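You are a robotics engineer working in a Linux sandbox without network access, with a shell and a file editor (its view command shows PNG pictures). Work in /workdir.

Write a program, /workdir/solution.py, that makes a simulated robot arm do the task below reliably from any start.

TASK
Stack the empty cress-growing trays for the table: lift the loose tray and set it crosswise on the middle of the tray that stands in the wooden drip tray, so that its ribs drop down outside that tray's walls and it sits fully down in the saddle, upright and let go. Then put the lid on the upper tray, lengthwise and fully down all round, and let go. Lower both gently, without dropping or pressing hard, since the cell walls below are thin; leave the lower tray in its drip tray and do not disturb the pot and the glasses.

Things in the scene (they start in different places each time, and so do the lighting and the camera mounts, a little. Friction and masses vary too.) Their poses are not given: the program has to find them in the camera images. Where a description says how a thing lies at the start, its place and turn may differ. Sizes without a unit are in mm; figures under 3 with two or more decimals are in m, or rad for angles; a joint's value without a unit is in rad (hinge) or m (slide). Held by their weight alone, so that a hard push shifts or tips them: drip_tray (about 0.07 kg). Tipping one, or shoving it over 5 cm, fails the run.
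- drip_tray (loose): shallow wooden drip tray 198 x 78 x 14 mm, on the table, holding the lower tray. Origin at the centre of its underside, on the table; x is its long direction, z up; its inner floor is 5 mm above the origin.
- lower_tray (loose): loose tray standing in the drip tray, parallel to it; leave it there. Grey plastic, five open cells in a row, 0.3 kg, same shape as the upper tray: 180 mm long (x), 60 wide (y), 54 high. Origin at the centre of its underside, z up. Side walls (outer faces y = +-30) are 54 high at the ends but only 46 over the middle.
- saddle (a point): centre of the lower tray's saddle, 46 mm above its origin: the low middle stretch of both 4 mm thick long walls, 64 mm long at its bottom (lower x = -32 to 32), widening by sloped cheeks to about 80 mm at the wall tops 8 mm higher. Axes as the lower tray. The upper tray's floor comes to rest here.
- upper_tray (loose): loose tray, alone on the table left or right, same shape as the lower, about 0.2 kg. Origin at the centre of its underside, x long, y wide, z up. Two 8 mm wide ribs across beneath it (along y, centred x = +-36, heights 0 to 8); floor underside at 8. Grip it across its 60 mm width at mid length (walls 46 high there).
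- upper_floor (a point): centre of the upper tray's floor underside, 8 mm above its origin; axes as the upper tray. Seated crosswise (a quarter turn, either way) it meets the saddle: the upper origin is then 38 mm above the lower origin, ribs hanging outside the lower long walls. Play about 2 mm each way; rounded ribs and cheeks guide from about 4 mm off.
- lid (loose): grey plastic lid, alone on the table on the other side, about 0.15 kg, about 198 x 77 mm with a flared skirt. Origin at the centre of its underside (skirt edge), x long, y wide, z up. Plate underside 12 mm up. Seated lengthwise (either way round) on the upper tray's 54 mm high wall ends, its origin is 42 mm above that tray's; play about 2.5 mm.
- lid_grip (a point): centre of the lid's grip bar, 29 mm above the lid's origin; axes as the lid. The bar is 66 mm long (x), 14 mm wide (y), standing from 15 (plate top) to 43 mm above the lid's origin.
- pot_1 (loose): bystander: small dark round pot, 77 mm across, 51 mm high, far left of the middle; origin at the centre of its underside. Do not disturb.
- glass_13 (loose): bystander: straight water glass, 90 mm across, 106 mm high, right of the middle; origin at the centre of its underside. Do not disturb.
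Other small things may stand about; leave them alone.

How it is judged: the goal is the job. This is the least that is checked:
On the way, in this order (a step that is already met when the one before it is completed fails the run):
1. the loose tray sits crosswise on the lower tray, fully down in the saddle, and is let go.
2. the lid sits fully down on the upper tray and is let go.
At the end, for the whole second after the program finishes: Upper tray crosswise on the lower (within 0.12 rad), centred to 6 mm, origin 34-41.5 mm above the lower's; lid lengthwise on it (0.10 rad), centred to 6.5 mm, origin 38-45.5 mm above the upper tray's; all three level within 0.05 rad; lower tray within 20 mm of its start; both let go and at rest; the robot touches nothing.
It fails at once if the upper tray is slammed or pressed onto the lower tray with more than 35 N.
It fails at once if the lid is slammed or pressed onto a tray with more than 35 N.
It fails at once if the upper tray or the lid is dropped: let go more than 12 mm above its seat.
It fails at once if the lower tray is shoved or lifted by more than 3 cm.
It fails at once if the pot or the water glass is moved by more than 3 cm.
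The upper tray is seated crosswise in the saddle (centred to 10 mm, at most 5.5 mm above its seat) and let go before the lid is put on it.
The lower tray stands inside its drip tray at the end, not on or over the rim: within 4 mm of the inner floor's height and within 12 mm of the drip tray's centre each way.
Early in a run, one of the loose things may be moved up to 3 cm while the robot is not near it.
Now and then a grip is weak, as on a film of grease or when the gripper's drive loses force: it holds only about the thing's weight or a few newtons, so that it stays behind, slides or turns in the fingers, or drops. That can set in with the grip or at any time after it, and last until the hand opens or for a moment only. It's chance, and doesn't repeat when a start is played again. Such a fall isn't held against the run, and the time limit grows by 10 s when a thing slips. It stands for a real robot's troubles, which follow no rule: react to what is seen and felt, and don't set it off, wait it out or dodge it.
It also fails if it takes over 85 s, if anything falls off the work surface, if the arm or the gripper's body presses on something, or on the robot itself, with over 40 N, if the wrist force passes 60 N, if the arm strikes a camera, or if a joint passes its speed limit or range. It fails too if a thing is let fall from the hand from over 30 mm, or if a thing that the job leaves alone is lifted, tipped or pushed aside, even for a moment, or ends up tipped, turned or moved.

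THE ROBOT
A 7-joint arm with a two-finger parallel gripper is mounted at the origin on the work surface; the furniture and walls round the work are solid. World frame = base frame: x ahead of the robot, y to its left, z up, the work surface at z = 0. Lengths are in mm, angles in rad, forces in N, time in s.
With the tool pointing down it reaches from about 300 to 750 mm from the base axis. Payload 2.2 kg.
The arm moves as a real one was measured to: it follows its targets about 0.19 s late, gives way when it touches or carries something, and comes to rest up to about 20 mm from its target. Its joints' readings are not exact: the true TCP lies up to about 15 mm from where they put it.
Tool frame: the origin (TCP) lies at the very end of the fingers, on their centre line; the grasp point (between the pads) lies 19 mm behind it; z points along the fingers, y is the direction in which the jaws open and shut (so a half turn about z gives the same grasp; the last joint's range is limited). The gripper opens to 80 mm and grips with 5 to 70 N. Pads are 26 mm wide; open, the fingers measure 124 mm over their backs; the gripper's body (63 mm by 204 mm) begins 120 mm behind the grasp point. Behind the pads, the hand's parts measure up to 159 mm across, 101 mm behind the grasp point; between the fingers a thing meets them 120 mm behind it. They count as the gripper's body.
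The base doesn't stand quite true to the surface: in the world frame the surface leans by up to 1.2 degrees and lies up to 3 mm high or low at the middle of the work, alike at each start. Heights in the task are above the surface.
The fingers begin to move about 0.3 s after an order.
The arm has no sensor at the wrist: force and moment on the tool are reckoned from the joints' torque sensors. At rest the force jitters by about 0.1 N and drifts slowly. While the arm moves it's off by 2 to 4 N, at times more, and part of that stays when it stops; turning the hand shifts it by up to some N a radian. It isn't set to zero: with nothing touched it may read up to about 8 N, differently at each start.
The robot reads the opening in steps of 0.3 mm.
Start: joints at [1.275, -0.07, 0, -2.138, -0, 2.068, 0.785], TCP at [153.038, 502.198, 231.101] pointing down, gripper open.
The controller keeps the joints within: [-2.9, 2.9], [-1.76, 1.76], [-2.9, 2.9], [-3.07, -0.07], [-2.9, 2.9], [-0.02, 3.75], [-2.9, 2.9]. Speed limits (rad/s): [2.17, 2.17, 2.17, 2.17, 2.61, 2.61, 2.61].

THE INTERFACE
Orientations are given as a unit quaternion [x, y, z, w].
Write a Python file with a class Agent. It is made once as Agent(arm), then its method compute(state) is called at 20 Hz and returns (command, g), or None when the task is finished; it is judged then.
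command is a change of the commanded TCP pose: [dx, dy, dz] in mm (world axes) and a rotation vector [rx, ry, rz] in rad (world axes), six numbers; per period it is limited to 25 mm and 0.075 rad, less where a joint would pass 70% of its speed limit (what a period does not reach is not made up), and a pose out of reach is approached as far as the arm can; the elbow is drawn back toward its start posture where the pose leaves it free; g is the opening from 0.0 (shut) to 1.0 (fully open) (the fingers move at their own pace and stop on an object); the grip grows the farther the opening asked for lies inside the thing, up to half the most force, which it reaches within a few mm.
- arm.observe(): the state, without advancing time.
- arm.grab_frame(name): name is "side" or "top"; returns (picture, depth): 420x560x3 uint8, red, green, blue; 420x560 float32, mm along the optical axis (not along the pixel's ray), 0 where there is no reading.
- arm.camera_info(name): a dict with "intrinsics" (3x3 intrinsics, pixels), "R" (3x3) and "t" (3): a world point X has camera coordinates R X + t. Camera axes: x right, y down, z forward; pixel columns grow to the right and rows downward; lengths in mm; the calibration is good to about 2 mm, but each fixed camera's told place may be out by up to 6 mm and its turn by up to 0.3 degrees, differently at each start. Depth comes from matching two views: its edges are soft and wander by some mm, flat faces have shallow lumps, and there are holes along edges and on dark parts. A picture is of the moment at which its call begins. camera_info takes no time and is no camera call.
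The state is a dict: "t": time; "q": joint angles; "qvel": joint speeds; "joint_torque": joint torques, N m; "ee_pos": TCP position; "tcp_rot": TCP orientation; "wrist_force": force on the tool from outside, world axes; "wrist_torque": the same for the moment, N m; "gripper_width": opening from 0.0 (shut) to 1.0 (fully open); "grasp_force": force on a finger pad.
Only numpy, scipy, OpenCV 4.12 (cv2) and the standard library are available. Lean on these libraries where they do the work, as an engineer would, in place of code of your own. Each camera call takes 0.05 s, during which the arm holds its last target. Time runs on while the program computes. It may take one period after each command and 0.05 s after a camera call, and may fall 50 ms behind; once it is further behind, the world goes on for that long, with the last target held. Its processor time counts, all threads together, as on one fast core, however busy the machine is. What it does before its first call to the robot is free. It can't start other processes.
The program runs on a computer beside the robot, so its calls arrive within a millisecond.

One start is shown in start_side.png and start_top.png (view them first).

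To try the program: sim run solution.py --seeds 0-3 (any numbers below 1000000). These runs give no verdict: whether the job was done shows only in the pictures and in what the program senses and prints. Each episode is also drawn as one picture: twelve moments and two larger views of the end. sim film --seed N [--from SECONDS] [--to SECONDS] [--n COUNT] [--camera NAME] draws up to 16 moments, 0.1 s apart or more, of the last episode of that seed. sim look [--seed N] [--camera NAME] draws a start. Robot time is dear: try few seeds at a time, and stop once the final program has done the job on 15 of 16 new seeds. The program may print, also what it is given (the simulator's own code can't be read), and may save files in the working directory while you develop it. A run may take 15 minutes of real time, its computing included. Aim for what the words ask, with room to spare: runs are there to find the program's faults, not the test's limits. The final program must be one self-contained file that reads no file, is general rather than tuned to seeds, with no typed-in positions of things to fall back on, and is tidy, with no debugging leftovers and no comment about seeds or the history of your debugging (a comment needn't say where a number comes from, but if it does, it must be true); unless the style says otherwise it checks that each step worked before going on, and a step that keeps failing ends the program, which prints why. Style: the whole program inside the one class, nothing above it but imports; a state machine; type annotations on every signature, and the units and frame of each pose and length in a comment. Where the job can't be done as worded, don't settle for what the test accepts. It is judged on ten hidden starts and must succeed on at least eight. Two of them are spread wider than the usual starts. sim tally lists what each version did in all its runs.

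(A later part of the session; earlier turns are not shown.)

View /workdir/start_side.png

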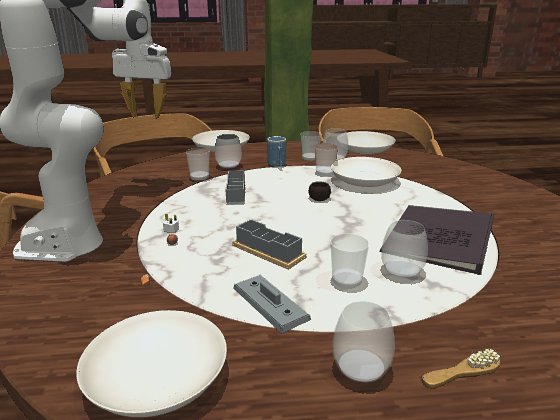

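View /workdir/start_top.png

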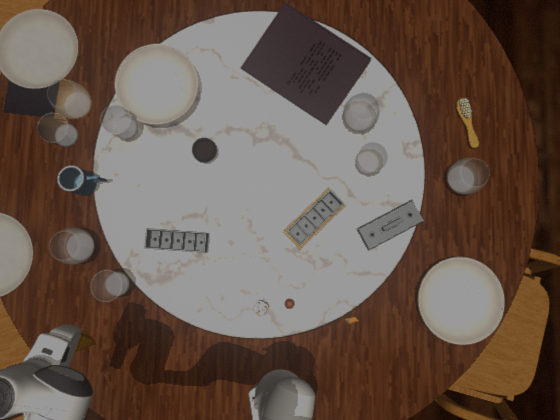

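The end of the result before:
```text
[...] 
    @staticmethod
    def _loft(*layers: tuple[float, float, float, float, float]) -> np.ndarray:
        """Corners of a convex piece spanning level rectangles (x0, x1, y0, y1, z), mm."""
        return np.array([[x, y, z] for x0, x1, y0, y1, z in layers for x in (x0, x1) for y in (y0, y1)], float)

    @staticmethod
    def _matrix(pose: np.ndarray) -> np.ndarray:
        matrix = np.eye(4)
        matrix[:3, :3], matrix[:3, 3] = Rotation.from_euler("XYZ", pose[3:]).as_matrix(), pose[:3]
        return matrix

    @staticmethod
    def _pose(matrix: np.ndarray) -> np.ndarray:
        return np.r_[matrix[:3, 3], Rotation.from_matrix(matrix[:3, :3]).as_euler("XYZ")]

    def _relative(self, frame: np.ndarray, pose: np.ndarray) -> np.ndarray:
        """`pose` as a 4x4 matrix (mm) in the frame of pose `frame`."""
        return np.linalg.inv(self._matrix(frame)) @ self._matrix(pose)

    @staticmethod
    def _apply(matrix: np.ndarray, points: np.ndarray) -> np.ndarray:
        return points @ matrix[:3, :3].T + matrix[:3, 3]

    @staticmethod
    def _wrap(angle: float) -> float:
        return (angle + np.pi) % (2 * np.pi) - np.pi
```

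```bash
cd /workdir && grep -n dbg solution.py; wc -l solution.py; sed -n 1,520p solution.py
```

```bash
cd /workdir && sed -n 520,1100p solution.py
```

```text
1072 solution.py
from collections import deque
from collections.abc import Generator, Sequence
from dataclasses import dataclass
from typing import Any

import cv2
import numpy as np
from scipy.ndimage import grey_dilation
from scipy.optimize import least_squares
from scipy.spatial import ConvexHull
from scipy.spatial.transform import Rotation


class Agent:
    """Stacks the loose cress tray crosswise on the lower one and puts the lid on it.

    States, run once for the tray and once for the lid:
        survey -> approach -> grasp -> lift -> carry -> seat -> release -> retreat -> survey
    `survey` looks at the table and picks the next job, so a part that was lost or badly
    seated is fetched again. `put_back` returns a part that has slid in the fingers.

    Units: mm, rad, N, s; px in pictures.
    A pose is [x, y, z, a, b, yaw]: a position and intrinsic XYZ Euler angles.
    Frames:
        scene  the world as the top camera sees it; the side camera is registered to it
        arm    the world as the joint readings give it; scene = arm + self.bias
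        hand   origin at the TCP, x as the tool's, y along the jaws, z up the fingers
        part   a tray's or the lid's own: origin at the centre of its underside, x long, z up
    """

    Step = Generator[None, None, str]  # a state: yields once a period, returns the next state
    Solid = list[np.ndarray]  # convex pieces, each as its corners (n, 3) in mm

    @dataclass
    class Part:
        name: str
        solid: list[np.ndarray]  # mm, part frame
        middle_height: float  # mm, part frame: how high its middle reads in the depth from above
        grip_width: float  # mm
        opening: float  # mm between the pads when reaching round it
        grip_top: float  # mm, part frame: top of what is gripped
        seat_height: float  # mm, its seated origin over that of the part below
        seat_turn: float  # rad, its seated yaw against the part below
        guide_depth: float  # mm over its seat at which it first can touch
        carry_height: float  # mm, its origin over the table while it is carried
        pose: np.ndarray | None = None  # scene frame; None while unknown
        tries: int = 0

    @dataclass
    class View:
        rgb: np.ndarray
        depth: np.ndarray  # mm along the optical axis, 0 where unknown
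        nearest: np.ndarray  # mm, least depth round each pixel
        intrinsics: np.ndarray  # px
        extrinsics: np.ndarray  # 4x4, scene to camera, mm
        bright: float  # length of an RGB vector that only the lit table reaches
        colours: dict[str, np.ndarray]  # unit RGB vector of each material

    @dataclass
    class Fit:
        pose: np.ndarray  # scene frame
        support: float  # share of the visible outline that lies on an edge
        doubt: float  # mm, sideways standard error of the pose if each edge is good to 1 px

    PERIOD = 0.05  # s
    DEADLINE = 83.0  # s
    SLIP_GRACE = 10.0  # s added to the deadline once a part has slipped
    MAX_TRIES = 4
    MAX_OPENING = 80.0  # mm
    GRIP_HEIGHT = 24.0  # mm, part frame: the finger tips' height when gripping
    LOOK_HEIGHT = 95.0  # mm, finger tips over a part's origin while lining up on it
    TRAVEL_HEIGHT = 190.0  # mm, finger tips over the table when the hand is empty
    PARK = (310.0, -40.0, 220.0)  # mm, arm frame: the arm hides little from either camera
    CAP_HEIGHT, CAP_RADIUS = 390.0, 33.0  # mm, hand frame: the dark disc on top of the wrist
    SAG = 4.0  # mm by which the arm hangs below its command
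    SEAT_FORCE = 7.0  # N
    SEAT_GAP = 4.5  # mm over its seat within which a resting part counts as down
    INTEGRAL_GAIN = np.array([0.15, 0.15, 0.08, 0.15, 0.15, 0.15])  # a period, by pose element
    PROPORTIONAL_GAIN = np.array([0.5, 0.5, 0.1, 0.5, 0.5, 0.5])
    GOOD_SUPPORT = 0.5
    EDGE_STEP = 0.25  # px between samples across an outline
    # What a fit may do to a pose: its likely change, then how far to search; mm and rad.
    ON_TABLE = np.array([[20, 20, 0.01, 1e-4, 1e-4, 0.2], [36, 36, 0, 0, 0, 0.12]])
    ON_STACK = np.array([[8, 8, 4, 0.02, 0.02, 0.08], [12, 12, 9, 0, 0, 0.09]])
    ASKEW = np.array([[15, 15, 10, 0.15, 0.15, 0.15], [24, 24, 18, 0, 0, 0]])
    IN_HAND = np.array([[8, 8, 8, 0.02, 0.02, 0.04], [18, 18, 24, 0, 0, 0]])
    SHIFT_ONLY = np.array([[10, 10, 10, 1e-4, 1e-4, 1e-4], [24, 0, 24, 0, 0, 0]])
    CAMERA = np.array([[8, 8, 8, 0.008, 0.008, 0.008], [24, 0, 24, 0, 0, 0]])

    def __init__(self, arm: Any) -> None:
        cv2.setNumThreads(1)
        self.arm = arm
        tray = [self._loft((-90, 90, -30, 30, 8), (-90, 90, -30, 30, 46))]
        for s in (1, -1):
            tray.append(self._loft((32 * s, 90 * s, -30, 30, 46), (40 * s, 90 * s, -30, 30, 54)))
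            tray.append(self._loft((32 * s, 40 * s, -30, 30, 0), (32 * s, 40 * s, -30, 30, 8)))
        lid = [self._loft((-98.5, 98.5, -38, 38, 0), (-95.5, 95.5, -34.5, 34.5, 14.5)),
               self._loft((-33, 33, -7, 7, 14.5), (-33, 33, -7, 7, 42))]
        shape = dict(solid=tray, middle_height=20, grip_width=60, opening=80, grip_top=46,
                     seat_height=38, seat_turn=np.pi / 2, guide_depth=8, carry_height=130)
        self.lower = self.Part("lower tray", **shape)
        self.upper = self.Part("upper tray", **shape)
        self.lid = self.Part("lid", lid, middle_height=43, grip_width=14, opening=44, grip_top=43,
                             seat_height=42, seat_turn=0, guide_depth=12, carry_height=145)
        self.part = self.upper  # the part being dealt with

        self.table = np.zeros(3)  # scene frame: z = table @ [x, y, 1], mm
        self.tall_things = np.zeros((0, 3))  # scene frame, mm: points on the glasses and the like
        self.colours: dict[str, dict[str, np.ndarray]] = {"top": {}, "side": {}}
        self.side_shift = np.eye(4)  # scene frame to the side camera's told world, mm
        self.side_depth_scale = 1.0
        self.bias = np.zeros(6)  # scene pose less arm pose of the hand, mm and rad
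        self.cap_rows: list[np.ndarray] = []  # weighted equations for the hand's lean, mm
        self.in_hand = np.eye(4)  # the held part in the hand frame, mm
        self.picked_at = np.zeros(6)  # arm frame: hand pose at the grasp
        self.holding = False
        self.seat_tries = 0  # with the present grip
        self.deadline = self.DEADLINE

        self.sensed: dict[str, Any] = {}
        self.hand = np.zeros(6)  # arm frame: measured hand pose
        self.goal = np.zeros(6)  # arm frame: where the hand should be
        self.sent = np.zeros(6)  # arm frame: sum of the commands so far
        self.recent_goals: deque[np.ndarray] = deque(maxlen=5)  # spans the arm's lag
        self.integral = np.zeros(6)  # mm, rad
        self.feedback = np.zeros(6)  # mm, rad
        self.servo = False
        self.opening = self.MAX_OPENING  # mm

        self.states = {
            "calibrate": self._calibrate, "survey": self._survey, "approach": self._approach,
            "grasp": self._grasp, "lift": self._lift, "carry": self._carry, "seat": self._seat,
            "put_back": self._put_back, "release": self._release, "retreat": self._retreat}
        self.state = "calibrate"
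        self.step = self._calibrate()

    # ------------------------------------------------------------------ state machine

    def compute(self, state: dict[str, Any]) -> tuple[np.ndarray, float] | None:
        self._sense(state)
        if not self.recent_goals:
            self.goal, self.sent = self.hand.copy(), self.hand.copy()
        if self.holding and self._width() < self.opening + 3:
            self._enter(self._slipped("has left the fingers", "retreat"))
        if state["t"] > self.deadline:
            self._enter(self._stop(f"out of time in state '{self.state}'"))
        while self.state != "done":
            try:
                next(self.step)
                return self._command(), self.opening / self.MAX_OPENING
            except StopIteration as finished:
                self._enter(finished.value)
        return None

    def _enter(self, state: str) -> None:
        self.state = state
        if state != "done":
            self.step = self.states[state]()

    def _say(self, text: str) -> None:
        print(f"{self.sensed['t']:5.1f} s  {text}")

    def _stop(self, reason: str) -> str:
        self._say(f"giving up: {reason}")
        return "done"

    def _slipped(self, what: str, next_state: str) -> str:
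        self._say(f"the {self.part.name} {what}")
        self.deadline = self.DEADLINE + self.SLIP_GRACE
        self.holding = next_state == "put_back"
        return next_state

    def _calibrate(self) -> Step:
        """Find the table and the three parts from above; register the side camera on them."""
        for _ in range(self.MAX_TRIES):
            top, side = self._look()
            self.table = self._fit_table(top)
            if self._identify(top):
                self._register(side)
                return "retreat"
            yield from self._wait(0.5)
        return self._stop("cannot find two trays and a lid")

    def _survey(self) -> Step:
        """With the arm out of the way, see how far the stack has got and choose the job."""
        yield from self._rest()
        views = self._look()
        self._find_hand(*views)
        self._track_lower(views, 0.0)
        self.tall_things = self._tall_things(views[0])
        lid_found = self._find(views, self.lid)
        covered = lid_found and self.part is self.lid and self._misfit(self.lid)[0] < 60
        if not covered and not self._find(views, self.upper):
            return self._stop("cannot find the upper tray standing upright")
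        if not covered and not self._is_seated(self.upper):
            self.part = self.upper
        elif not lid_found:
            return self._stop("cannot find the lid lying upright")
        elif not self._is_seated(self.lid):
            self.part = self.lid
        else:
            self._say("finished: tray and lid are seated")
            return "done"
        return "approach"

    def _approach(self) -> Step:
        """Hover over the part; measure it and the fingers in the same pictures."""
        self.part.tries += 1
        if self.part.tries > self.MAX_TRIES:
            return self._stop(f"the {self.part.name} is not seated after {self.MAX_TRIES} tries")
        hover = self._hand_for(self.part.pose, self._grip(self.LOOK_HEIGHT))
        if np.linalg.norm((hover - self.goal)[:2]) > 30 or abs(hover[5] - self.goal[5]) > 0.2:
            yield from self._rise(self.TRAVEL_HEIGHT)
            self.opening = self.part.opening
            yield from self._travel(self._raised(hover, self.TRAVEL_HEIGHT))
        for _ in range(3):
            yield from self._move(hover, 170)
            if self.opening != self.part.opening:
                self.opening = self.part.opening
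                yield from self._await_fingers()
            yield from self._rest()
            views = self._look()
            if not self._find_hand(*views):
                self._say("cannot make out the fingers; keeping their last measured offset")
            if self._heights(self.part.pose[:3]) < 4:  # on the stack it is seen better from afar
                fit = self._refit(views, self.part, self.part.pose)
                if fit.support < self.GOOD_SUPPORT:
                    break
                self.part.pose = fit.pose
            hover = self._hand_for(self.part.pose, self._grip(self.LOOK_HEIGHT))
            if np.linalg.norm((hover - self.hand)[:2]) < 35:
                return "grasp"
        self._say(f"the {self.part.name} is not where it was")
        return "retreat"

    def _grasp(self) -> Step:
        """Lower the fingers round the part, leaning away from a tall neighbour, and close them."""
        part = self.part
        upright = self._hand_for(part.pose, self._grip(self.GRIP_HEIGHT))
        lean = np.clip(self._crowding() / 70, -0.25, 0.25)  # rad, about the middle of the grip
        pivot = (part.grip_top + self.GRIP_HEIGHT) / 2  # mm, part frame
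        leaning = self._pose(self._matrix(part.pose) @ self._matrix(np.array([0, 0, pivot, lean, 0, 0])))
        target = self._hand_for(leaning, self._grip(self.GRIP_HEIGHT - pivot))
        if lean or np.linalg.norm((target - self.goal)[:2]) > 12:
            yield from self._move(np.r_[target[:2], self.goal[2], target[3:]], 60)
        if not (yield from self._descend(target, 25, part.grip_top - self.GRIP_HEIGHT)):
            if self.hand[2] > target[2] + 12:
                self._say(f"a finger met something on its way round the {part.name}")
                return "retreat"
            yield from self._move(self.hand + [0, 0, 3, 0, 0, 0], 30)
        if lean:
            self.opening = part.grip_width + 6
            yield from self._await_fingers()
            yield from self._move(upright, 30)
            yield from self._wait(0.5)
        self.servo = False
        self.opening = max(part.grip_width - 15, 0)
        yield from self._await_fingers()
        if abs(self._width() - part.grip_width) > 7:
            self._say(f"missed the {part.name}")
            return "release"
        self.holding = True
        self.picked_at = self.hand.copy()
        self.in_hand = self._relative(self.hand + self.bias, part.pose)
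        self.in_hand[1, 3] = 0  # the jaws centre it
        return "lift"

    def _lift(self) -> Step:
        """Raise the part a little and check that it comes along."""
        self._unload()
        yield from self._move(self.goal + [0, 0, 22, 0, 0, 0], 60)
        yield from self._rest()
        views = self._look()
        expected = self._held_pose()
        fit = self._measure_held(views)
        if not self._held_well(fit, 0.1) or expected[2] - fit.pose[2] > 6:
            return self._slipped("does not follow the hand", "put_back")
        self._track_lower(views, 1.5)
        self.seat_tries = 0
        return "carry"

    def _carry(self) -> Step:
        """Bring the part over its seat and measure it there, where the arm's error counts."""
        over = self._raised(self._seat_pose(self.part), self.part.carry_height)
        hand = self._hand_for(over, self.in_hand)
        yield from self._move(np.r_[self.goal[:2], hand[2], self.goal[3:]], 200)
        # If the arm hides the part from above, turn one end out in front of the forearm.
        turned = np.r_[over[:5], np.arctan2(over[1], over[0]) + 0.7]
        for pose in (over, turned):
            yield from self._travel(self._hand_for(pose, self.in_hand))
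            yield from self._rest()
            views = self._look()
            expected = self._held_pose()
            fit = self._measure_held(views)
            if not self._held_well(fit, 0.3):
                return self._slipped("has turned in the fingers", "put_back")
            # The sideways part of the surprise is the arm's error, which does not turn with the hand.
            self.bias[:2] += (fit.pose - expected)[:2]
            self.in_hand = self._relative(self.hand + self.bias, fit.pose)
            if fit.doubt < 2.3:
                break
        self._track_lower(views, 4.0)
        if pose is turned:
            yield from self._travel(self._hand_for(over, self.in_hand))
        return "seat"

    def _seat(self) -> Step:
        """Lower the part until it is felt to rest; it must then be at its seat's height."""
        part = self.part
        self.seat_tries += 1
        target = self._hand_for(self._seat_pose(part), self.in_hand)
        if (yield from self._descend(target + [0, 0, part.guide_depth + 6, 0, 0, 0], 11, 0)):
            unloaded = self.sensed["wrist_force"].copy()
            yield from self._press(target[2] - 5, unloaded)
            if self.hand[2] - target[2] > self.SEAT_GAP:
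                self._say(f"the {part.name} is perched; feeling for the seat")
                yield from self._circle(self.hand[2] - 4, unloaded)
                yield from self._press(target[2] - 5, unloaded)
        gap = self.hand[2] - target[2]
        self._say(f"the {part.name} rests {gap:+.1f} mm from its seat's height")
        if gap < self.SEAT_GAP:
            return "release"
        self._unload()
        yield from self._move(self.goal + [0, 0, 15, 0, 0, 0], 40)
        return "carry" if self.seat_tries < 3 else "put_back"

    def _put_back(self) -> Step:
        """Set the part down where it was picked up, for a fresh grip."""
        if np.linalg.norm((self.goal - self.picked_at)[:2]) > 20:
            height = self.part.carry_height + self.GRIP_HEIGHT
            yield from self._rise(height)
            yield from self._travel(self._raised(self.picked_at, height))
        above = self.picked_at + [0, 0, 15, 0, 0, 0]
        if self.goal[2] > above[2]:
            yield from self._descend(above, 30, 0)
        yield from self._press(self.picked_at[2], self.sensed["wrist_force"].copy())
        yield from self._let_go()
        return "approach"

    def _release(self) -> Step:
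        yield from self._let_go()
        return "retreat"

    def _retreat(self) -> Step:
        """Rise and draw back toward the base, so that the cameras see the table."""
        self._unload()
        yield from self._rise(self.TRAVEL_HEIGHT)
        yaw = np.clip(self.goal[5], -0.9, 0.9) if self.goal[5] < 2 else 2.5
        yield from self._travel(np.r_[self.PARK, 0, 0, yaw])
        return "survey"

    # ------------------------------------------------------------------ the job's geometry

    def _width(self) -> float:
        """The measured gap between the pads, mm."""
        return self.sensed["gripper_width"] * self.MAX_OPENING

    def _crowding(self) -> float:
        """How far (mm) the open fingers' backs would reach into the margin round a tall thing.

        Positive if that thing stands on the +y side of the part's frame.
        """
        x, y, _ = self._apply(np.linalg.inv(self._matrix(self.part.pose)), self.tall_things).T
        overlap = self.part.opening / 2 + 40 + 12 - np.abs(y)  # mm: pad, finger, margin
        close = (np.abs(x) < 22) & (overlap > 0) & (np.abs(y) > 40)
        if np.count_nonzero(close) < 4:
            return 0.0
        return float(np.percentile(overlap[close], 90) * np.sign(np.median(y[close])))

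    def _grip(self, height: float) -> np.ndarray:
        """A part in the hand frame (4x4) with the finger tips `height` mm over its origin."""
        return self._matrix(np.array([0, 0, -height, 0, 0, 0]))

    def _held_pose(self) -> np.ndarray:
        """Scene pose at which the held part is expected."""
        return self._pose(self._matrix(self.hand + self.bias) @ self.in_hand)

    def _hand_for(self, pose: np.ndarray, in_hand: np.ndarray) -> np.ndarray:
        """Arm-frame hand pose that has a part at scene pose `pose`, either way round.

        The way round is the one that takes the least turning within the last joint's range.
        """
        options = []
        for half_turns in (0, 1):
            part = self._matrix(pose + [0, 0, 0, 0, 0, np.pi * half_turns])
            hand = self._pose(part @ np.linalg.inv(in_hand)) - self.bias
            mid_range = np.arctan2(hand[1], hand[0]) + np.pi / 4  # yaw with the last joint at 0
            last_joint = self._wrap(hand[5] - mid_range)
            hand[5] = mid_range + last_joint
            options.append((abs(last_joint) > 2.45, abs(hand[5] - self.goal[5]), half_turns, hand))
        return min(options)[-1]

    def _seat_pose(self, part: Part) -> np.ndarray:
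        """Scene pose of the upper tray or the lid when seated on the tray below."""
        base = self.lower if part is self.upper else self.upper
        seat = np.array([0, 0, part.seat_height, 0, 0, part.seat_turn])
        return self._pose(self._matrix(base.pose) @ self._matrix(seat))

    def _misfit(self, part: Part) -> np.ndarray:
        """How a part lies against its seat: [sideways mm, upward mm, tilt rad, turn rad]."""
        seat = self._seat_pose(part)
        error = self._pose(self._relative(seat, part.pose))
        return np.array([np.hypot(*error[:2]), error[2], np.hypot(*error[3:5]),
                         abs(self._wrap(2 * error[5]) / 2)])

    def _is_seated(self, part: Part) -> bool:
        misfit = self._misfit(part)
        if misfit[0] < 60:
            self._say("the {} is off its seat by {:.1f} mm sideways, {:+.1f} mm up, {:.3f} rad "
                      "of tilt and {:.3f} rad of turn".format(part.name, *misfit))
        # A perched part is off to one side, high and tilted at once, so these are weighed together.
        if np.linalg.norm(np.maximum(misfit, 0) / [7.0, 5.0, 0.06, 0.1]) > 1:
            return False
        # A seated part's height and tilt are known better from its seat than from a picture.
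        part.pose[2:5] = self._seat_pose(part)[2:5]
        return True

    def _on_table(self, x: float, y: float, yaw: float, height: float = 0.0) -> np.ndarray:
        """Scene pose of a part level with the table and `height` mm over it."""
        return np.array([x, y, self.table @ [x, y, 1] + height, self.table[1], -self.table[0], yaw])

    def _raised(self, pose: np.ndarray, height: float) -> np.ndarray:
        """`pose` moved straight up or down to `height` mm over the table."""
        return np.r_[pose[:2], self._on_table(*pose[:2], 0, height)[2], pose[3:]]

    # ------------------------------------------------------------------ motion

    def _sense(self, state: dict[str, Any]) -> None:
        self.sensed = state
        turn = Rotation.from_quat(state["tcp_rot"]) * Rotation.from_euler("x", np.pi)
        self.hand = np.r_[state["ee_pos"], turn.as_euler("XYZ")]
        self.hand[5] = self.goal[5] + self._wrap(self.hand[5] - self.goal[5])

    def _command(self) -> np.ndarray:
        """This period's command: the goal, plus PI feedback against joint friction and sag."""
        self.recent_goals.append(self.goal.copy())
        if self.servo:
            limit = np.array([6, 6, 6, 0.03, 0.03, 0.03])  # mm, rad
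            error = np.clip(self.recent_goals[0] - self.hand, -limit, limit)
            self.integral = np.clip(self.integral + self.INTEGRAL_GAIN * error, -8 * limit, 8 * limit)
            self.feedback = self.integral + self.PROPORTIONAL_GAIN * error
        wanted = self.goal + self.feedback
        turn = Rotation.from_euler("XYZ", wanted[3:]) * Rotation.from_euler("XYZ", self.sent[3:]).inv()
        command = np.r_[wanted[:3] - self.sent[:3], turn.as_rotvec()]
        self.sent = wanted
        return command

    def _wait(self, seconds: float) -> Generator[None, None, None]:
        for _ in range(round(seconds / self.PERIOD)):
            yield

    def _rest(self) -> Generator[None, None, None]:
        """Hold the command until the hand stands still; feedback steps in only if it is far off."""
        trail: deque[np.ndarray] = deque(maxlen=4)
        self.servo = False
        for _ in range(60):
            trail.append(self.hand[:3])
            error = np.abs(self.goal - self.hand)
            if len(trail) == trail.maxlen and np.ptp(trail, axis=0).max() < 0.5 and not self.servo:
                if error[:3].max() < 16 and error[3:].max() < 0.07:
                    break
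                self.servo = True
            elif error[:3].max() < 5 and error[3:].max() < 0.02:
                self.servo = False
            yield
        self.servo = False

    def _await_fingers(self) -> Generator[None, None, None]:
        """Wait until the fingers have set off and stopped again."""
        yield from self._wait(0.45)
        for _ in range(25):
            width = self._width()
            yield from self._wait(0.1)
            if abs(self._width() - width) < 0.7:
                return

    def _let_go(self) -> Generator[None, None, None]:
        """Open the fingers and draw them straight up, clear of the part."""
        if self.holding:
            self.part.pose = self._held_pose()
        self.holding = False
        self._unload()
        self.opening = self.part.opening - min(abs(self._crowding()), 10)
        yield from self._await_fingers()
        yield from self._move(self.goal + [0, 0, 36, 0, 0, 0], 60)

    def _unload(self) -> None:
        """Bring the goal back to the hand, which ends any pressing, and relax the feedback.

        Both steps are bounded, since the controller drops what one period cannot reach.
        """
        reach = np.array([8, 8, 16, 0.02, 0.02, 0.02])  # mm, rad
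        self.goal = self.goal + np.clip(self.hand - self.goal, -reach, reach)
        self.recent_goals.clear()
        self.recent_goals.append(self.goal.copy())
        relief = np.array([4, 4, 5, 0.02, 0.02, 0.01])  # mm, rad
        self.integral = self.integral + np.clip([0, 0, self.SAG, 0, 0, 0] - self.integral, -relief, relief)
        self.feedback = self.integral.copy()

    def _profile(self, seconds: float) -> np.ndarray:
        """Smooth progress from 0 to 1, a value per period, peaking at 1 / `seconds` per s."""
        count = int(max(seconds * np.pi / 2, 0.4) / self.PERIOD)
        return (1 - np.cos(np.linspace(0, np.pi, count + 1)[1:])) / 2

    def _move(self, target: np.ndarray, speed: float) -> Generator[None, None, None]:
        """Straight move to an arm-frame hand pose at up to `speed` mm/s."""
        start, way = self.goal.copy(), target - self.goal
        self.servo = speed <= 80
        for share in self._profile(max(np.linalg.norm(way[:3]) / speed, np.abs(way[3:]).max() / 0.4)):
            self.goal = start + share * way
            yield

    def _rise(self, height: float) -> Generator[None, None, None]:
        """Go straight up until the finger tips are at least `height` mm over the table."""
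        target = self._raised(self.goal, height)
        if target[2] > self.goal[2]:
            yield from self._move(target, 200)

    def _travel(self, target: np.ndarray) -> Generator[None, None, None]:
        """Fast move to an arm-frame hand pose, on an arc round the robot's base."""
```

```text
        """Fast move to an arm-frame hand pose, on an arc round the robot's base."""
        start, end = (np.r_[np.hypot(*p[:2]), np.arctan2(p[1], p[0]), p[2:]] for p in (self.goal, target))
        way = end - start
        # Reaching in and out or up and down works the joints harder than swinging round.
        length = np.linalg.norm([1.4 * way[0], way[1] * max(start[0], end[0]), 1.4 * way[2]])  # mm
        turning = max(abs(way[1]), abs(way[5]), abs(way[5] - way[1]))  # rad
        self.servo = False
        for share in self._profile(max(length / (260 if self.holding else 420), turning / 1.15)):
            radius, bearing, *rest = start + share * way
            self.goal = np.r_[radius * np.cos(bearing), radius * np.sin(bearing), rest]
            yield

    def _descend(self, target: np.ndarray, creep: float, zone: float) -> Generator[None, None, bool]:
        """Go down to an arm-frame hand pose, lining up on the way; False if something is met.

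        The speed eases off to `creep` mm/s by `zone` mm over the target. The hand never halts,
        since joints that keep moving follow far better than joints that stick.
        """
        self.servo = True
        forces: deque[float] = deque(maxlen=20)  # N
        rate = np.array([1.5, 1.5, 0, 0.015, 0.015, 0.015])  # mm, rad a period
        while self.goal[2] > target[2] + 0.01:
            forces.append(self.sensed["wrist_force"][2])
            if forces[-1] - np.percentile(forces, 25) > 5:
                self.servo = False
                return False
            speed = min(creep + 1.0 * max(self.goal[2] - target[2] - zone, 0), 45)  # mm/s
            rate[2] = min(speed * self.PERIOD, rate[2] + 0.5)
            self.goal = self.goal + np.clip(target - self.goal, -rate, rate)
            yield
        return True

    def _press(self, floor: float, unloaded: np.ndarray) -> Generator[None, None, None]:
        """Creep down until SEAT_FORCE is borne for a moment, or to `floor` (mm, arm frame).

        `unloaded` is the wrist force (N, world axes) read with nothing touched. Feedback ends at
        the first touch, so that the part's guides can steer the yielding arm.
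        """
        borne = 0
        while borne < 6 and self.hand[2] > floor and self.hand[2] - self.goal[2] < 25:
            load = self.sensed["wrist_force"][2] - unloaded[2]
            self.servo = self.servo and load < 2
            if load > self.SEAT_FORCE:
                borne += 1
            else:
                self.goal[2] -= (11 if self.servo else 16) * self.PERIOD
            yield
        self.servo = False

    def _circle(self, floor: float, unloaded: np.ndarray) -> Generator[None, None, None]:
        """Slide the lightly pressed part in a widening circle until it sinks to `floor` (mm, arm frame)."""
        centre, start = self.goal + [0, 0, 3, 0, 0, 0], self.hand.copy()
        for tick in range(80):
            push = np.linalg.norm((self.sensed["wrist_force"] - unloaded)[:2])  # N
            if self.hand[2] < floor or push > 8:
                break
            radius, angle = min(0.5 * tick, 6 + 0.1 * tick), 0.17 * tick  # mm, rad
            self.goal = centre + [radius * np.cos(angle), radius * np.sin(angle), 0, 0, 0, 0]
            yield
        self.goal[:2] = (centre + self.hand - start)[:2]
        yield from self._wait(0.3)

    # ------------------------------------------------------------------ finding things

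    def _look(self) -> list[View]:
        """The top and the side view, each the mean of two frames."""
        frames: dict[str, list[tuple[np.ndarray, np.ndarray]]] = {"top": [], "side": []}
        for name in frames:
            frames[name].append(self.arm.grab_frame(name))
        self._sense(self.arm.observe())
        views = []
        for name, taken in frames.items():
            pictures, depths = zip(*taken, self.arm.grab_frame(name))
            rgb = np.mean(pictures, axis=0, dtype=np.float32)
            depth = np.sum(depths, axis=0) / np.maximum(np.count_nonzero(depths, axis=0), 1)
            info = self.arm.camera_info(name)
            extrinsics = np.vstack([np.c_[info["R"], info["t"]], [0, 0, 0, 1]])
            if name == "side":
                extrinsics, depth = extrinsics @ self.side_shift, depth * self.side_depth_scale
            depth = depth.astype(np.float32)
            nearest = cv2.erode(np.where(depth > 0, depth, np.float32(1e4)), np.ones((3, 3)))
            bright = 0.9 * np.percentile(np.linalg.norm(rgb[140:280:2, 140:420:2], axis=2), 75)
            views.append(self.View(rgb, depth, nearest, np.array(info["intrinsics"]), extrinsics,
                                   bright, self.colours[name]))
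        return views

    def _fit_table(self, top: View) -> np.ndarray:
        """The table's plane in the scene frame, from the depth within the arm's reach."""
        points = self._cloud(top)[::3, ::3][top.depth[::3, ::3] > 0]
        points = points[(np.hypot(points[:, 0] - 520, points[:, 1]) < 420) & (np.abs(points[:, 2]) < 35)]
        design = np.c_[points[:, :2], np.ones(len(points))]
        flat = np.ones(len(points), bool)
        for tolerance in (15, 10, 7, 6, 6):  # mm
            plane = np.linalg.lstsq(design[flat], points[flat, 2], rcond=None)[0]
            flat = np.abs(design @ plane - points[:, 2]) < tolerance
        return plane

    def _heights(self, cloud: np.ndarray) -> np.ndarray:
        """Height (mm) of scene-frame points over the table."""
        return cloud[..., 2] - cloud[..., :2] @ self.table[:2] - self.table[2]

    def _tall_things(self, top: View) -> np.ndarray:
        """Scene-frame points (mm) on things taller than a tray, other than the arm and the stack."""
        cloud = self._cloud(top)
        height = np.where(top.depth > 0, self._heights(cloud), 0)
        near_arm = cv2.dilate((height > 170).astype(np.uint8), np.ones((9, 9))) > 0
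        points = cloud[(height > 66) & ~near_arm]
        return points[np.linalg.norm(points[:, :2] - self.lower.pose[:2], axis=1) > 112]

    def _candidates(self, top: View) -> list[np.ndarray]:
        """Rough scene poses of grey, raised oblongs of the parts' size."""
        cloud = self._cloud(top)
        height = cv2.medianBlur(np.where(top.depth > 0, self._heights(cloud), 20).astype(np.float32), 3)
        red, green, blue = cv2.split(cv2.blur(top.rgb, (2, 2)) + 1)
        grey = (np.abs(np.log(blue / red)) < 0.2) & (np.abs(np.log(green / red)) < 0.12)
        mask = grey & (height > 7) & (height < 135)

        cell = 5.0  # mm
        x, y = np.meshgrid(np.arange(180, 900, cell), np.arange(-620, 620, cell))
        pixels = self._project(top, np.stack([x, y, np.full_like(x, 25)], axis=-1))
        plan = self._sample(cv2.blur(mask.astype(np.float32), (2, 2)), pixels)
        u, v = np.meshgrid(*[np.arange(-130, 131, cell)] * 2)
        yaws = np.linspace(0, np.pi, 24, endpoint=False)
        scores = []
        for yaw in yaws:
            along = np.abs(u * np.cos(yaw) + v * np.sin(yaw))
            across = np.abs(v * np.cos(yaw) - u * np.sin(yaw))
            inside = (along < 92) & (across < 32)
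            ring = (along < 115) & (across < 55) & ((along > 98) | (across > 38))
            scores.append(cv2.filter2D(plan, -1, inside / inside.sum() - 0.7 * ring / ring.sum()))
        best, best_yaw = np.max(scores, axis=0), yaws[np.argmax(scores, axis=0)]

        found = []
        while len(found) < 6 and best.max() > 0.45:
            peak = np.unravel_index(best.argmax(), best.shape)
            yaw = best_yaw[peak]
            away = (x - x[peak] + 1j * (y - y[peak])) * np.exp(-1j * yaw)  # along + i across
            best[(np.abs(away.real) < 125) & (np.abs(away.imag) < 45)] = 0
            pixels = self._project(top, self._apply(
                self._matrix(np.array([x[peak], y[peak], 25, 0, 0, yaw])), self._footprint(0)))
            heights = self._sample(height, pixels)
            ray_point = self._sample(cloud.astype(np.float32), pixels)
            centre = np.median(ray_point[:, :2] + ray_point[::-1, :2], axis=0) / 2
            pose = self._on_table(*centre, yaw, np.median(heights) - 16)  # mm: tray floor, lid plate
            slope = np.polyfit(self._footprint(0)[:, 0], heights, 1)[0]
            pose[3:5] += np.arctan(slope) * np.array([np.sin(yaw), -np.cos(yaw)])
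            found.append(pose)
        return found

    def _identify(self, top: View) -> bool:
        """Tell the two trays and the lid apart among the candidates and set their poses."""
        candidates = self._candidates(top)
        if len(candidates) < 3:
            return False
        top.colours["plastic"] = self._colour(top, candidates[:3], 14)
        trays, lids = [], []
        for rough in candidates:
            start = self._on_table(*rough[:2], rough[5])
            for part, found in ((self.upper, trays), (self.lid, lids)):
                fit = self._fit([top], part.solid, start, self.ON_TABLE)
                if fit.support > self.GOOD_SUPPORT and self._looks_like(top, part, fit.pose):
                    found.append(fit)
        if len(trays) < 2 or not lids:
            return False
        trays = sorted(trays, key=self._support)[-2:]
        wooden = [self._wood_round(top, tray.pose) for tray in trays]
        lower, upper = trays if wooden[0] > wooden[1] else trays[::-1]
        start = lower.pose + [0, 0, 5, 0, 0, 0]  # mm: the drip tray's floor
        self.lower.pose = self._fit([top], self.lower.solid, start, self.ON_TABLE).pose
        self.upper.pose, self.lid.pose = upper.pose, max(lids, key=self._support).pose
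        return True

    def _looks_like(self, top: View, part: Part, pose: np.ndarray) -> bool:
        """Whether the depth from above fits this part standing upright at a scene pose."""
        line = np.array([[x, 0, part.middle_height] for x in range(-28, 29, 4)])  # mm, part frame
        points = self._apply(self._matrix(pose), line)
        depth = self._sample(top.nearest, self._project(top, points))
        excess = self._apply(top.extrinsics, points)[:, 2] - depth  # mm higher than expected
        excess = excess[(excess < 110) & (depth < 5000)]  # leaves out the arm and holes
        return len(excess) < 5 or bool(abs(np.median(excess)) < 12)

    def _wood_round(self, top: View, pose: np.ndarray) -> float:
        """Share of a tray's surround that has the drip tray's light wood colour."""
        rim = np.array([[x, y, 14] for x in range(-90, 91, 10) for y in (-36, 36)])  # mm, part frame
        red, green, blue = self._sample(top.rgb, self._project(top, self._apply(self._matrix(pose), rim))).T
        return float(np.mean((blue < 0.78 * red) & (green > 0.68 * red)))

    def _register(self, side: View) -> None:
        """Correct the side camera's place, turn and depth scale to agree with the top camera."""
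        parts = (self.lower, self.upper, self.lid)
        side.colours["plastic"] = self._colour(side, [part.pose for part in parts], 14)
        eye = np.r_[np.linalg.inv(side.extrinsics)[:3, 3], 0, 0, 0]  # scene pose
        scene = [self._apply(self._matrix(part.pose), piece) - eye[:3]
                 for part in parts for piece in part.solid]
        fit = self._fit([side], scene, eye, self.CAMERA)
        self.side_shift = self._matrix(fit.pose) @ np.linalg.inv(self._matrix(eye))
        side.extrinsics = side.extrinsics @ self.side_shift

        points = np.array([self._on_table(x, y, 0)[:3] for x in range(350, 700, 15)
                           for y in range(-350, 350, 15)])
        seen = self._sample(side.depth, self._project(side, points))
        ratio = self._apply(side.extrinsics, points)[:, 2] / np.maximum(seen, 1)
        self.side_depth_scale = float(np.median(ratio[np.abs(ratio - 1) < 0.025]))
        side.depth *= self.side_depth_scale

    def _find_hand(self, top: View, side: View) -> bool:
        """Measure self.bias.

        The fingers' outline places the hand well across the side camera's ray, their depth only
        roughly along it. The wrist's cap, seen from above, refines that; the hand's true lean,
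        which offsets the cap, turns with the arm's bearing and is fitted over all looks so far.
        """
        pose = self._find_fingers(side)
        if pose is None:
            return False
        cap = self._find_cap(top, pose)
        if cap is not None:
            ray = pose[:3] - np.linalg.inv(side.extrinsics)[:3, 3]
            depth_error = 2.2 * (np.linalg.norm(ray) / 1000) ** 2  # mm
            ray /= np.linalg.norm(ray[:2])
            axes = np.array([ray[:2], [-ray[1], ray[0]]])  # along and across the ray
            bearing = Rotation.from_euler("z", np.arctan2(pose[1], pose[0])).as_matrix()[:2, :2]
            equations = np.c_[axes @ bearing, axes @ cap]
            self.cap_rows.extend(equations / [[np.hypot(depth_error, 2)], [2]])
            rows = np.array(self.cap_rows)
            lean = np.linalg.lstsq(rows[:, :2], rows[:, 2], rcond=None)[0]
            miss = equations[0, 2] - equations[0, :2] @ lean
            pose[:3] += ray * miss * depth_error ** 2 / (depth_error ** 2 + 2 ** 2)
        self.bias[:3] = (pose - self.hand)[:3]
        return True

    def _find_cap(self, top: View, pose: np.ndarray) -> np.ndarray | None:
        """Where the wrist's cap is seen, less where scene hand pose `pose` puts it (x, y; mm)."""
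        expected = self._apply(self._matrix(pose), np.array([0, 0, self.CAP_HEIGHT]))
        depth = self._apply(top.extrinsics, expected)[2]
        nominal = self.CAP_RADIUS * top.intrinsics[0, 0] / depth  # px
        circle = np.r_[self._project(top, expected), nominal]  # px: column, row, radius
        angles = np.linspace(0, 2 * np.pi, 60, endpoint=False)
        spokes = np.c_[np.cos(angles), np.sin(angles), np.ones(60)]
        lightness = np.log(top.rgb.sum(axis=2) + 10)

        def misses(change: np.ndarray, radii: np.ndarray) -> np.ndarray:
            return spokes @ change - radii

        for reach in (10, 5, 3):  # px
            steps = np.arange(-reach, reach + 0.1, 0.25)
            profiles = self._sample(lightness, circle[:2] + (circle[2] + steps)[:, None] * spokes[:, None, :2])
            radii = steps[3:-3][np.argmax(profiles[:, 6:] - profiles[:, :-6], axis=1)]
            fit = least_squares(misses, np.zeros(3), args=(radii,), loss="cauchy", f_scale=reach / 6)
            circle += fit.x
        if abs(circle[2] / nominal - 1) > 0.1 or np.median(np.abs(fit.fun)) > 1:
            return None
        seen = np.linalg.solve(top.intrinsics, [*circle[:2], 1]) * depth
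        return (self._apply(np.linalg.inv(top.extrinsics), seen) - expected)[:2]

    def _find_fingers(self, side: View) -> np.ndarray | None:
        """Scene pose of the hand from the yellow fingers' outline and depth."""
        pose, fingers = self.hand + self.bias, self._fingers()
        local = self._apply(np.linalg.inv(self._matrix(pose)), self._cloud(side))
        red, green, blue = cv2.split(side.rgb)
< truncated lines 261-309 >
...     if fit.support < 0.65:
            return self._fit_askew(views, part, start, fit, 0.15)
        return fit

    def _fit_askew(self, views: list[View], part: Part, start: np.ndarray, level: Fit, margin: float) -> Fit:
        """Try the part tilted about scene pose `start`; keep `level` unless that gains `margin` in support."""
        others = self._others(part)
        tilts = [(0, 0), (-0.2, 0), (0.2, 0), (0, -0.15), (0, 0.15), (0, -0.33), (0, 0.33)]  # rad, part frame
        starts = [self._pose(self._matrix(start) @ self._matrix(np.array([0, 0, 0, *tilt, 0]))) for tilt in tilts]
        best = max((self._fit(views, part.solid, pose, self.ASKEW, others) for pose in starts), key=self._support)
        return best if best.support > level.support + margin else level

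    def _track_lower(self, views: list[View], least_shift: float) -> None:
        """Follow the lower tray, and what sits on it, if it has moved over `least_shift` mm."""
        fit = self._refit(views, self.lower, self.lower.pose)
        shift = np.linalg.norm((fit.pose - self.lower.pose) * [1, 1, 0, 0, 0, 90])  # mm at its ends
        if fit.support < self.GOOD_SUPPORT or shift < least_shift:
            return
        if self.part is self.lid:
            self.upper.pose = self._pose(self._matrix(fit.pose) @ self._relative(self.lower.pose, self.upper.pose))
        self.lower.pose = fit.pose

    def _measure_held(self, views: list[View]) -> Fit:
        """Fit the held part near where it is expected."""
        expected = self._held_pose()
        fit = self._fit(views, self.part.solid, expected, self.IN_HAND, self._others(self.part))
        if fit.support < 0.65:
            fit = self._fit_askew(views, self.part, expected, fit, 0.15)
        self.part.pose = fit.pose
        return fit

    def _held_well(self, fit: Fit, most_tilt: float) -> bool:
        """Whether the held part was seen, and is tilted in the hand by under `most_tilt` rad."""
        tilt = np.hypot(*self._pose(self._relative(self.hand, fit.pose))[3:5])
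        return bool(fit.support > self.GOOD_SUPPORT and tilt < most_tilt)

    def _others(self, part: Part) -> Solid:
        """What may hide or blend with a part's outline: scene-frame pieces."""
        placed = [(other.solid, other.pose) for other in (self.lower, self.upper, self.lid) if other is not part]
        placed.append((self._fingers(), self.hand + self.bias))
        return [self._apply(self._matrix(pose), piece) for solid, pose in placed for piece in solid]

    def _fingers(self) -> Solid:
        """The two fingers at their present opening, in the hand frame."""
        pad = self._width() / 2
        sections = ((4, 0), (22, 38), (40, 80), (39, 119))  # mm: thickness, height over the tip
        return [self._loft(*[(-12.5, 12.5, s * pad, s * (pad + thickness), z) for thickness, z in sections])
                for s in (1, -1)]

    # ------------------------------------------------------------------ outline fitting

    def _fit(self, views: list[View], solid: Solid, start: np.ndarray, freedom: np.ndarray,
             others: Sequence[np.ndarray] = (), material: str = "plastic") -> Fit:
        """Move a solid from scene pose `start` until its outline lies on the pictures' edges."""
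        spread, search = freedom
        covers = [[ConvexHull(self._project(view, piece)) for piece in others] for view in views]

        def linearise(pose: np.ndarray, reach: float) -> list[np.ndarray]:
            found = [self._edges(view, solid, pose, reach, cover, material) for view, cover in zip(views, covers)]
            return [np.concatenate(arrays) for arrays in zip(*found)]

        def residuals(change: np.ndarray, scale: float) -> np.ndarray:
            miss = motion @ (change * spread) - offset
            return np.r_[weight * miss / np.sqrt(1 + (miss / scale) ** 2), (pose - start) / spread + change]

        # Coarse: the best of a grid of moves, so that a shadow's edge cannot capture the fit.
        reach = 16.0  # px
        motion, offsets, quality = linearise(start, reach)
        if not len(motion):
            return self.Fit(start.copy(), 0.0, np.inf)
        axes = [np.arange(-half, half + 1e-6, step) for half, step in zip(search, [3] * 3 + [0.03] * 3)]
        moves = np.stack(np.meshgrid(*axes), axis=-1).reshape(-1, 6)
        evidence = np.pad(grey_dilation(quality, structure=-(np.arange(-6, 7)[None] / 6) ** 2), ((0, 0), (1, 1)))
        columns = np.clip(np.rint((moves @ motion.T + reach) / self.EDGE_STEP + 0.5), 0, evidence.shape[1] - 1)
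        score = evidence[np.arange(len(motion)), columns.astype(int)].sum(axis=1)
        pose = start + moves[np.argmax(score - np.sum((moves / spread) ** 2, axis=1))]

        # Fine: least squares on the best edge near each point of the outline.
        for reach in (3.0, 2.0, 1.5):
            motion, offsets, quality = linearise(pose, reach)
            chosen = np.arange(len(motion)), np.argmax(quality * np.exp(-(offsets / reach) ** 2), axis=1)
            offset, weight = offsets[chosen], np.sqrt(quality[chosen])
            result = least_squares(residuals, np.zeros(6), args=(reach / 3,), method="lm", xtol=1e-3)
            pose = pose + result.x * spread
        matched = (np.abs(motion @ (result.x * spread) - offset) < 0.75) & (weight > 0.4)
        covariance = np.linalg.inv(result.jac.T @ result.jac) * np.outer(spread, spread)
        return self.Fit(pose, np.count_nonzero(matched) / max(len(motion), 30),
                        float(np.sqrt(np.linalg.eigvalsh(covariance[:2, :2])[-1])))

    def _edges(self, view: View, solid: Solid, pose: np.ndarray, reach: float, cover: list[ConvexHull],
               material: str) -> tuple[np.ndarray, np.ndarray, np.ndarray]:
        """For each visible point of a solid's outline at a scene pose: how it moves outward with
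        the pose (px per mm or rad), and the offsets (px) and quality of the edges across it."""
        points, normals = self._outline(view, solid, self._matrix(pose))
        placed = self._apply(self._matrix(pose), points)
        pixels = self._project(view, placed)
        motion = np.column_stack([
            np.sum((self._project(view, self._apply(self._matrix(pose + nudge), points)) - pixels) * normals, axis=1)
            for nudge in 1e-3 * np.eye(6)]) / 1e-3
        nearest = np.minimum(self._sample(view.nearest, pixels + normals), self._sample(view.nearest, pixels - normals))
        visible = (nearest > self._apply(view.extrinsics, placed)[:, 2] - 45) & ~self._within(pixels, cover, 2.0)
        offsets, quality = self._edge_profiles(view, pixels, normals, view.colours[material], reach)
        rows, columns = np.nonzero(quality)
        covered = self._within(pixels[rows] + offsets[rows, columns, None] * normals[rows], cover, 1.5)
        quality[rows[covered], columns[covered]] = 0
        return motion[visible], offsets[visible], quality[visible]

    def _outline(self, view: View, solid: Solid, matrix: np.ndarray) -> tuple[np.ndarray, np.ndarray]:
        """Points (mm, the solid's frame) along its silhouette, and their outward image normals."""
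        hulls = [ConvexHull(self._project(view, self._apply(matrix, piece))) for piece in solid]
        point_runs, normal_runs = [], []
        for piece, hull in zip(solid, hulls):
            for (i, j), line in zip(hull.simplices, hull.equations):
                count = int(np.linalg.norm(hull.points[i] - hull.points[j]) / 1.3)
                if count >= 3:
                    point_runs.append(np.linspace(piece[i], piece[j], count + 1)[1:-1])
                    normal_runs.append(np.tile(line[:2], (count - 1, 1)))
        points, normals = np.vstack(point_runs), np.vstack(normal_runs)
        pixels = self._project(view, self._apply(matrix, points))
        inner = self._within(pixels + 0.5 * normals, hulls, 0) | self._within(pixels + 2 * normals, hulls, 0)
        return points[~inner], normals[~inner]

    def _edge_profiles(self, view: View, pixels: np.ndarray, normals: np.ndarray, colour: np.ndarray,
                       reach: float) -> tuple[np.ndarray, np.ndarray]:
        """Places (px, outward) where a material may end, and their quality from 0 to 1.

        The surest sign is a change of tint, which shading and shadows hardly alter. Where glare
        or over-exposure washes it out, a step up in brightness counts too, but for less.
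        """
        side = round(1.5 / self.EDGE_STEP)  # steps from an edge to the pure colour on either side
        steps = np.arange(-reach - 1.5, reach + 1.6, self.EDGE_STEP)  # px
        rgb = self._sample(view.rgb, pixels[:, None] + steps[:, None] * normals[:, None])
        level = rgb @ colour + 1
        tint = rgb - (level - 1)[..., None] * colour
        angle = np.linalg.norm(tint, axis=2) / level  # rad
        warmth = (tint[..., 0] - tint[..., 2]) / np.sqrt(2) / level  # rad
        inner, middle, outer = np.s_[:, :-2 * side], np.s_[:, side:-side], np.s_[:, 2 * side:]

        warmer = warmth[outer] - warmth[inner]
        by_tint = np.clip((np.maximum(warmer, angle[outer] - angle[inner]) - 0.008) / 0.017, 0, 1)
        by_level = np.clip((np.log(level[outer] / level[inner]) - 0.03) / 0.12, 0, 1)
        by_level *= np.clip(1.3 + warmer / 0.025, 0.2, 1) * np.where(level[outer] > view.bright, 0.7, 0.4)
        quality = np.minimum(0.85 * by_tint + by_level, 1) * (angle[inner] < 0.055)
        quality *= np.where(level[inner] > view.bright, 0.4, 1)

        # Tints mix linearly across an edge: it lies where the mix is half way. A lit rim can be
        # nearly as bright as the table, so against a bright table the level is raised to a power,
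        # which finds the top of the rise; that lies a little outside a plain edge.
        tint_rise = tint[outer] - tint[inner]
        tint_size = np.sum(tint_rise ** 2, axis=2) + 1e-6
        tint_mix = np.sum((tint[middle] - tint[inner]) * tint_rise, axis=2) / tint_size
        power = np.where(level[outer] > view.bright, 5, 1)
        low, mid = ((level[place] / level[outer]) ** power for place in (inner, middle))
        level_mix = (mid - low) / np.where(np.abs(1 - low) > 1e-3, 1 - low, 1e-3)
        level_size = ((0.02 + 0.25 * (1 - by_tint)) * (level[outer] - level[inner])) ** 2
        share = level_size / (level_size + tint_size)
        past_half = share * level_mix + (1 - share) * tint_mix - 0.5
        before, after = past_half[:, :-1], past_half[:, 1:]
        crossing = (before < 0) & (after >= 0)
        offsets = steps[side:-side - 1] + self.EDGE_STEP * np.where(crossing, before / (before - after - 1e-9), 0)
        offsets -= (0.3 * share * (power > 1) * np.clip(1 - low, 0, 1))[:, :-1]
        return offsets, np.where(crossing, np.minimum(quality[:, :-1], quality[:, 1:]), 0)

    def _ray_depth(self, view: View, solid: Solid, pose: np.ndarray, pixels: np.ndarray) -> np.ndarray:
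        """Depth (mm; inf if missed) at which each pixel's ray meets a solid at a scene pose."""
        rays = np.c_[pixels, np.ones(len(pixels))] @ np.linalg.inv(view.intrinsics).T
        depth = np.full(len(pixels), np.inf)
        for piece in solid:
            planes = ConvexHull(self._apply(view.extrinsics @ self._matrix(pose), piece)).equations
            slope = rays @ planes[:, :3].T
            enter = np.where(slope < 0, -planes[:, 3] / slope, -np.inf).max(axis=1)
            leave = np.where(slope > 0, -planes[:, 3] / slope, np.inf).min(axis=1)
            depth = np.where(enter < leave, np.minimum(depth, enter), depth)
        return depth

    def _colour(self, view: View, poses: list[np.ndarray], height: float) -> np.ndarray:
        """Unit RGB vector of the parts at scene poses `poses`, `height` mm over their origins."""
        points = np.vstack([self._apply(self._matrix(pose), self._footprint(height)) for pose in poses])
        rgb = self._sample(view.rgb, self._project(view, points)) + 1e-3
        colour = np.median(rgb / np.linalg.norm(rgb, axis=1, keepdims=True), axis=0)
        return colour / np.linalg.norm(colour)

    def _cloud(self, view: View) -> np.ndarray:
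        """Scene-frame point (mm) of every pixel."""
        rows, columns = np.indices(view.depth.shape)
        rays = np.stack([columns, rows, np.ones_like(rows)], axis=-1) @ np.linalg.inv(view.intrinsics).T
        return self._apply(np.linalg.inv(view.extrinsics), rays * view.depth[..., None])

    def _project(self, view: View, points: np.ndarray) -> np.ndarray:
        """Pixels of scene-frame points (mm)."""
        rays = self._apply(view.extrinsics, points) @ view.intrinsics.T
        return rays[..., :2] / rays[..., 2:]

    # ------------------------------------------------------------------ small helpers

    @staticmethod
    def _support(fit: Fit) -> float:
        return fit.support

    @staticmethod
    def _within(pixels: np.ndarray, hulls: list[ConvexHull], margin: float) -> np.ndarray:
        """Which pixels lie in, or within `margin` px of, any of the hulls."""
        inside = np.zeros(len(pixels), bool)
        for hull in hulls:
            inside |= np.max(pixels @ hull.equations[:, :2].T + hull.equations[:, 2], axis=1) < margin
        return inside

    @staticmethod
    def _sample(image: np.ndarray, pixels: np.ndarray) -> np.ndarray:
        """The image's values at sub-pixel places (px)."""
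        grid = pixels.astype(np.float32).reshape(len(pixels), -1, 2)
        values = cv2.remap(image, grid, None, cv2.INTER_LINEAR, borderMode=cv2.BORDER_REPLICATE)
        return values.reshape(pixels.shape[:-1] + image.shape[2:])

    @staticmethod
    def _footprint(height: float) -> np.ndarray:
        """A grid of points (mm, part frame) well inside any part's plan."""
        return np.array([[x, y, height] for x in range(-70, 71, 7) for y in range(-18, 19, 9)], float)

    @staticmethod
    def _loft(*layers: tuple[float, float, float, float, float]) -> np.ndarray:
        """Corners of a convex piece spanning level rectangles (x0, x1, y0, y1, z), mm."""
        return np.array([[x, y, z] for x0, x1, y0, y1, z in layers for x in (x0, x1) for y in (y0, y1)], float)

    @staticmethod
    def _matrix(pose: np.ndarray) -> np.ndarray:
        matrix = np.eye(4)
        matrix[:3, :3], matrix[:3, 3] = Rotation.from_euler("XYZ", pose[3:]).as_matrix(), pose[:3]
        return matrix

    @staticmethod
    def _pose(matrix: np.ndarray) -> np.ndarray:
        return np.r_[matrix[:3, 3], Rotation.from_matrix(matrix[:3, :3]).as_euler("XYZ")]

    def _relative(self, frame: np.ndarray, pose: np.ndarray) -> np.ndarray:
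        """`pose` as a 4x4 matrix (mm) in the frame of pose `frame`."""
        return np.linalg.inv(self._matrix(frame)) @ self._matrix(pose)

    @staticmethod
    def _apply(matrix: np.ndarray, points: np.ndarray) -> np.ndarray:
        return points @ matrix[:3, :3].T + matrix[:3, 3]

    @staticmethod
    def _wrap(angle: float) -> float:
        return (angle + np.pi) % (2 * np.pi) - np.pi
```

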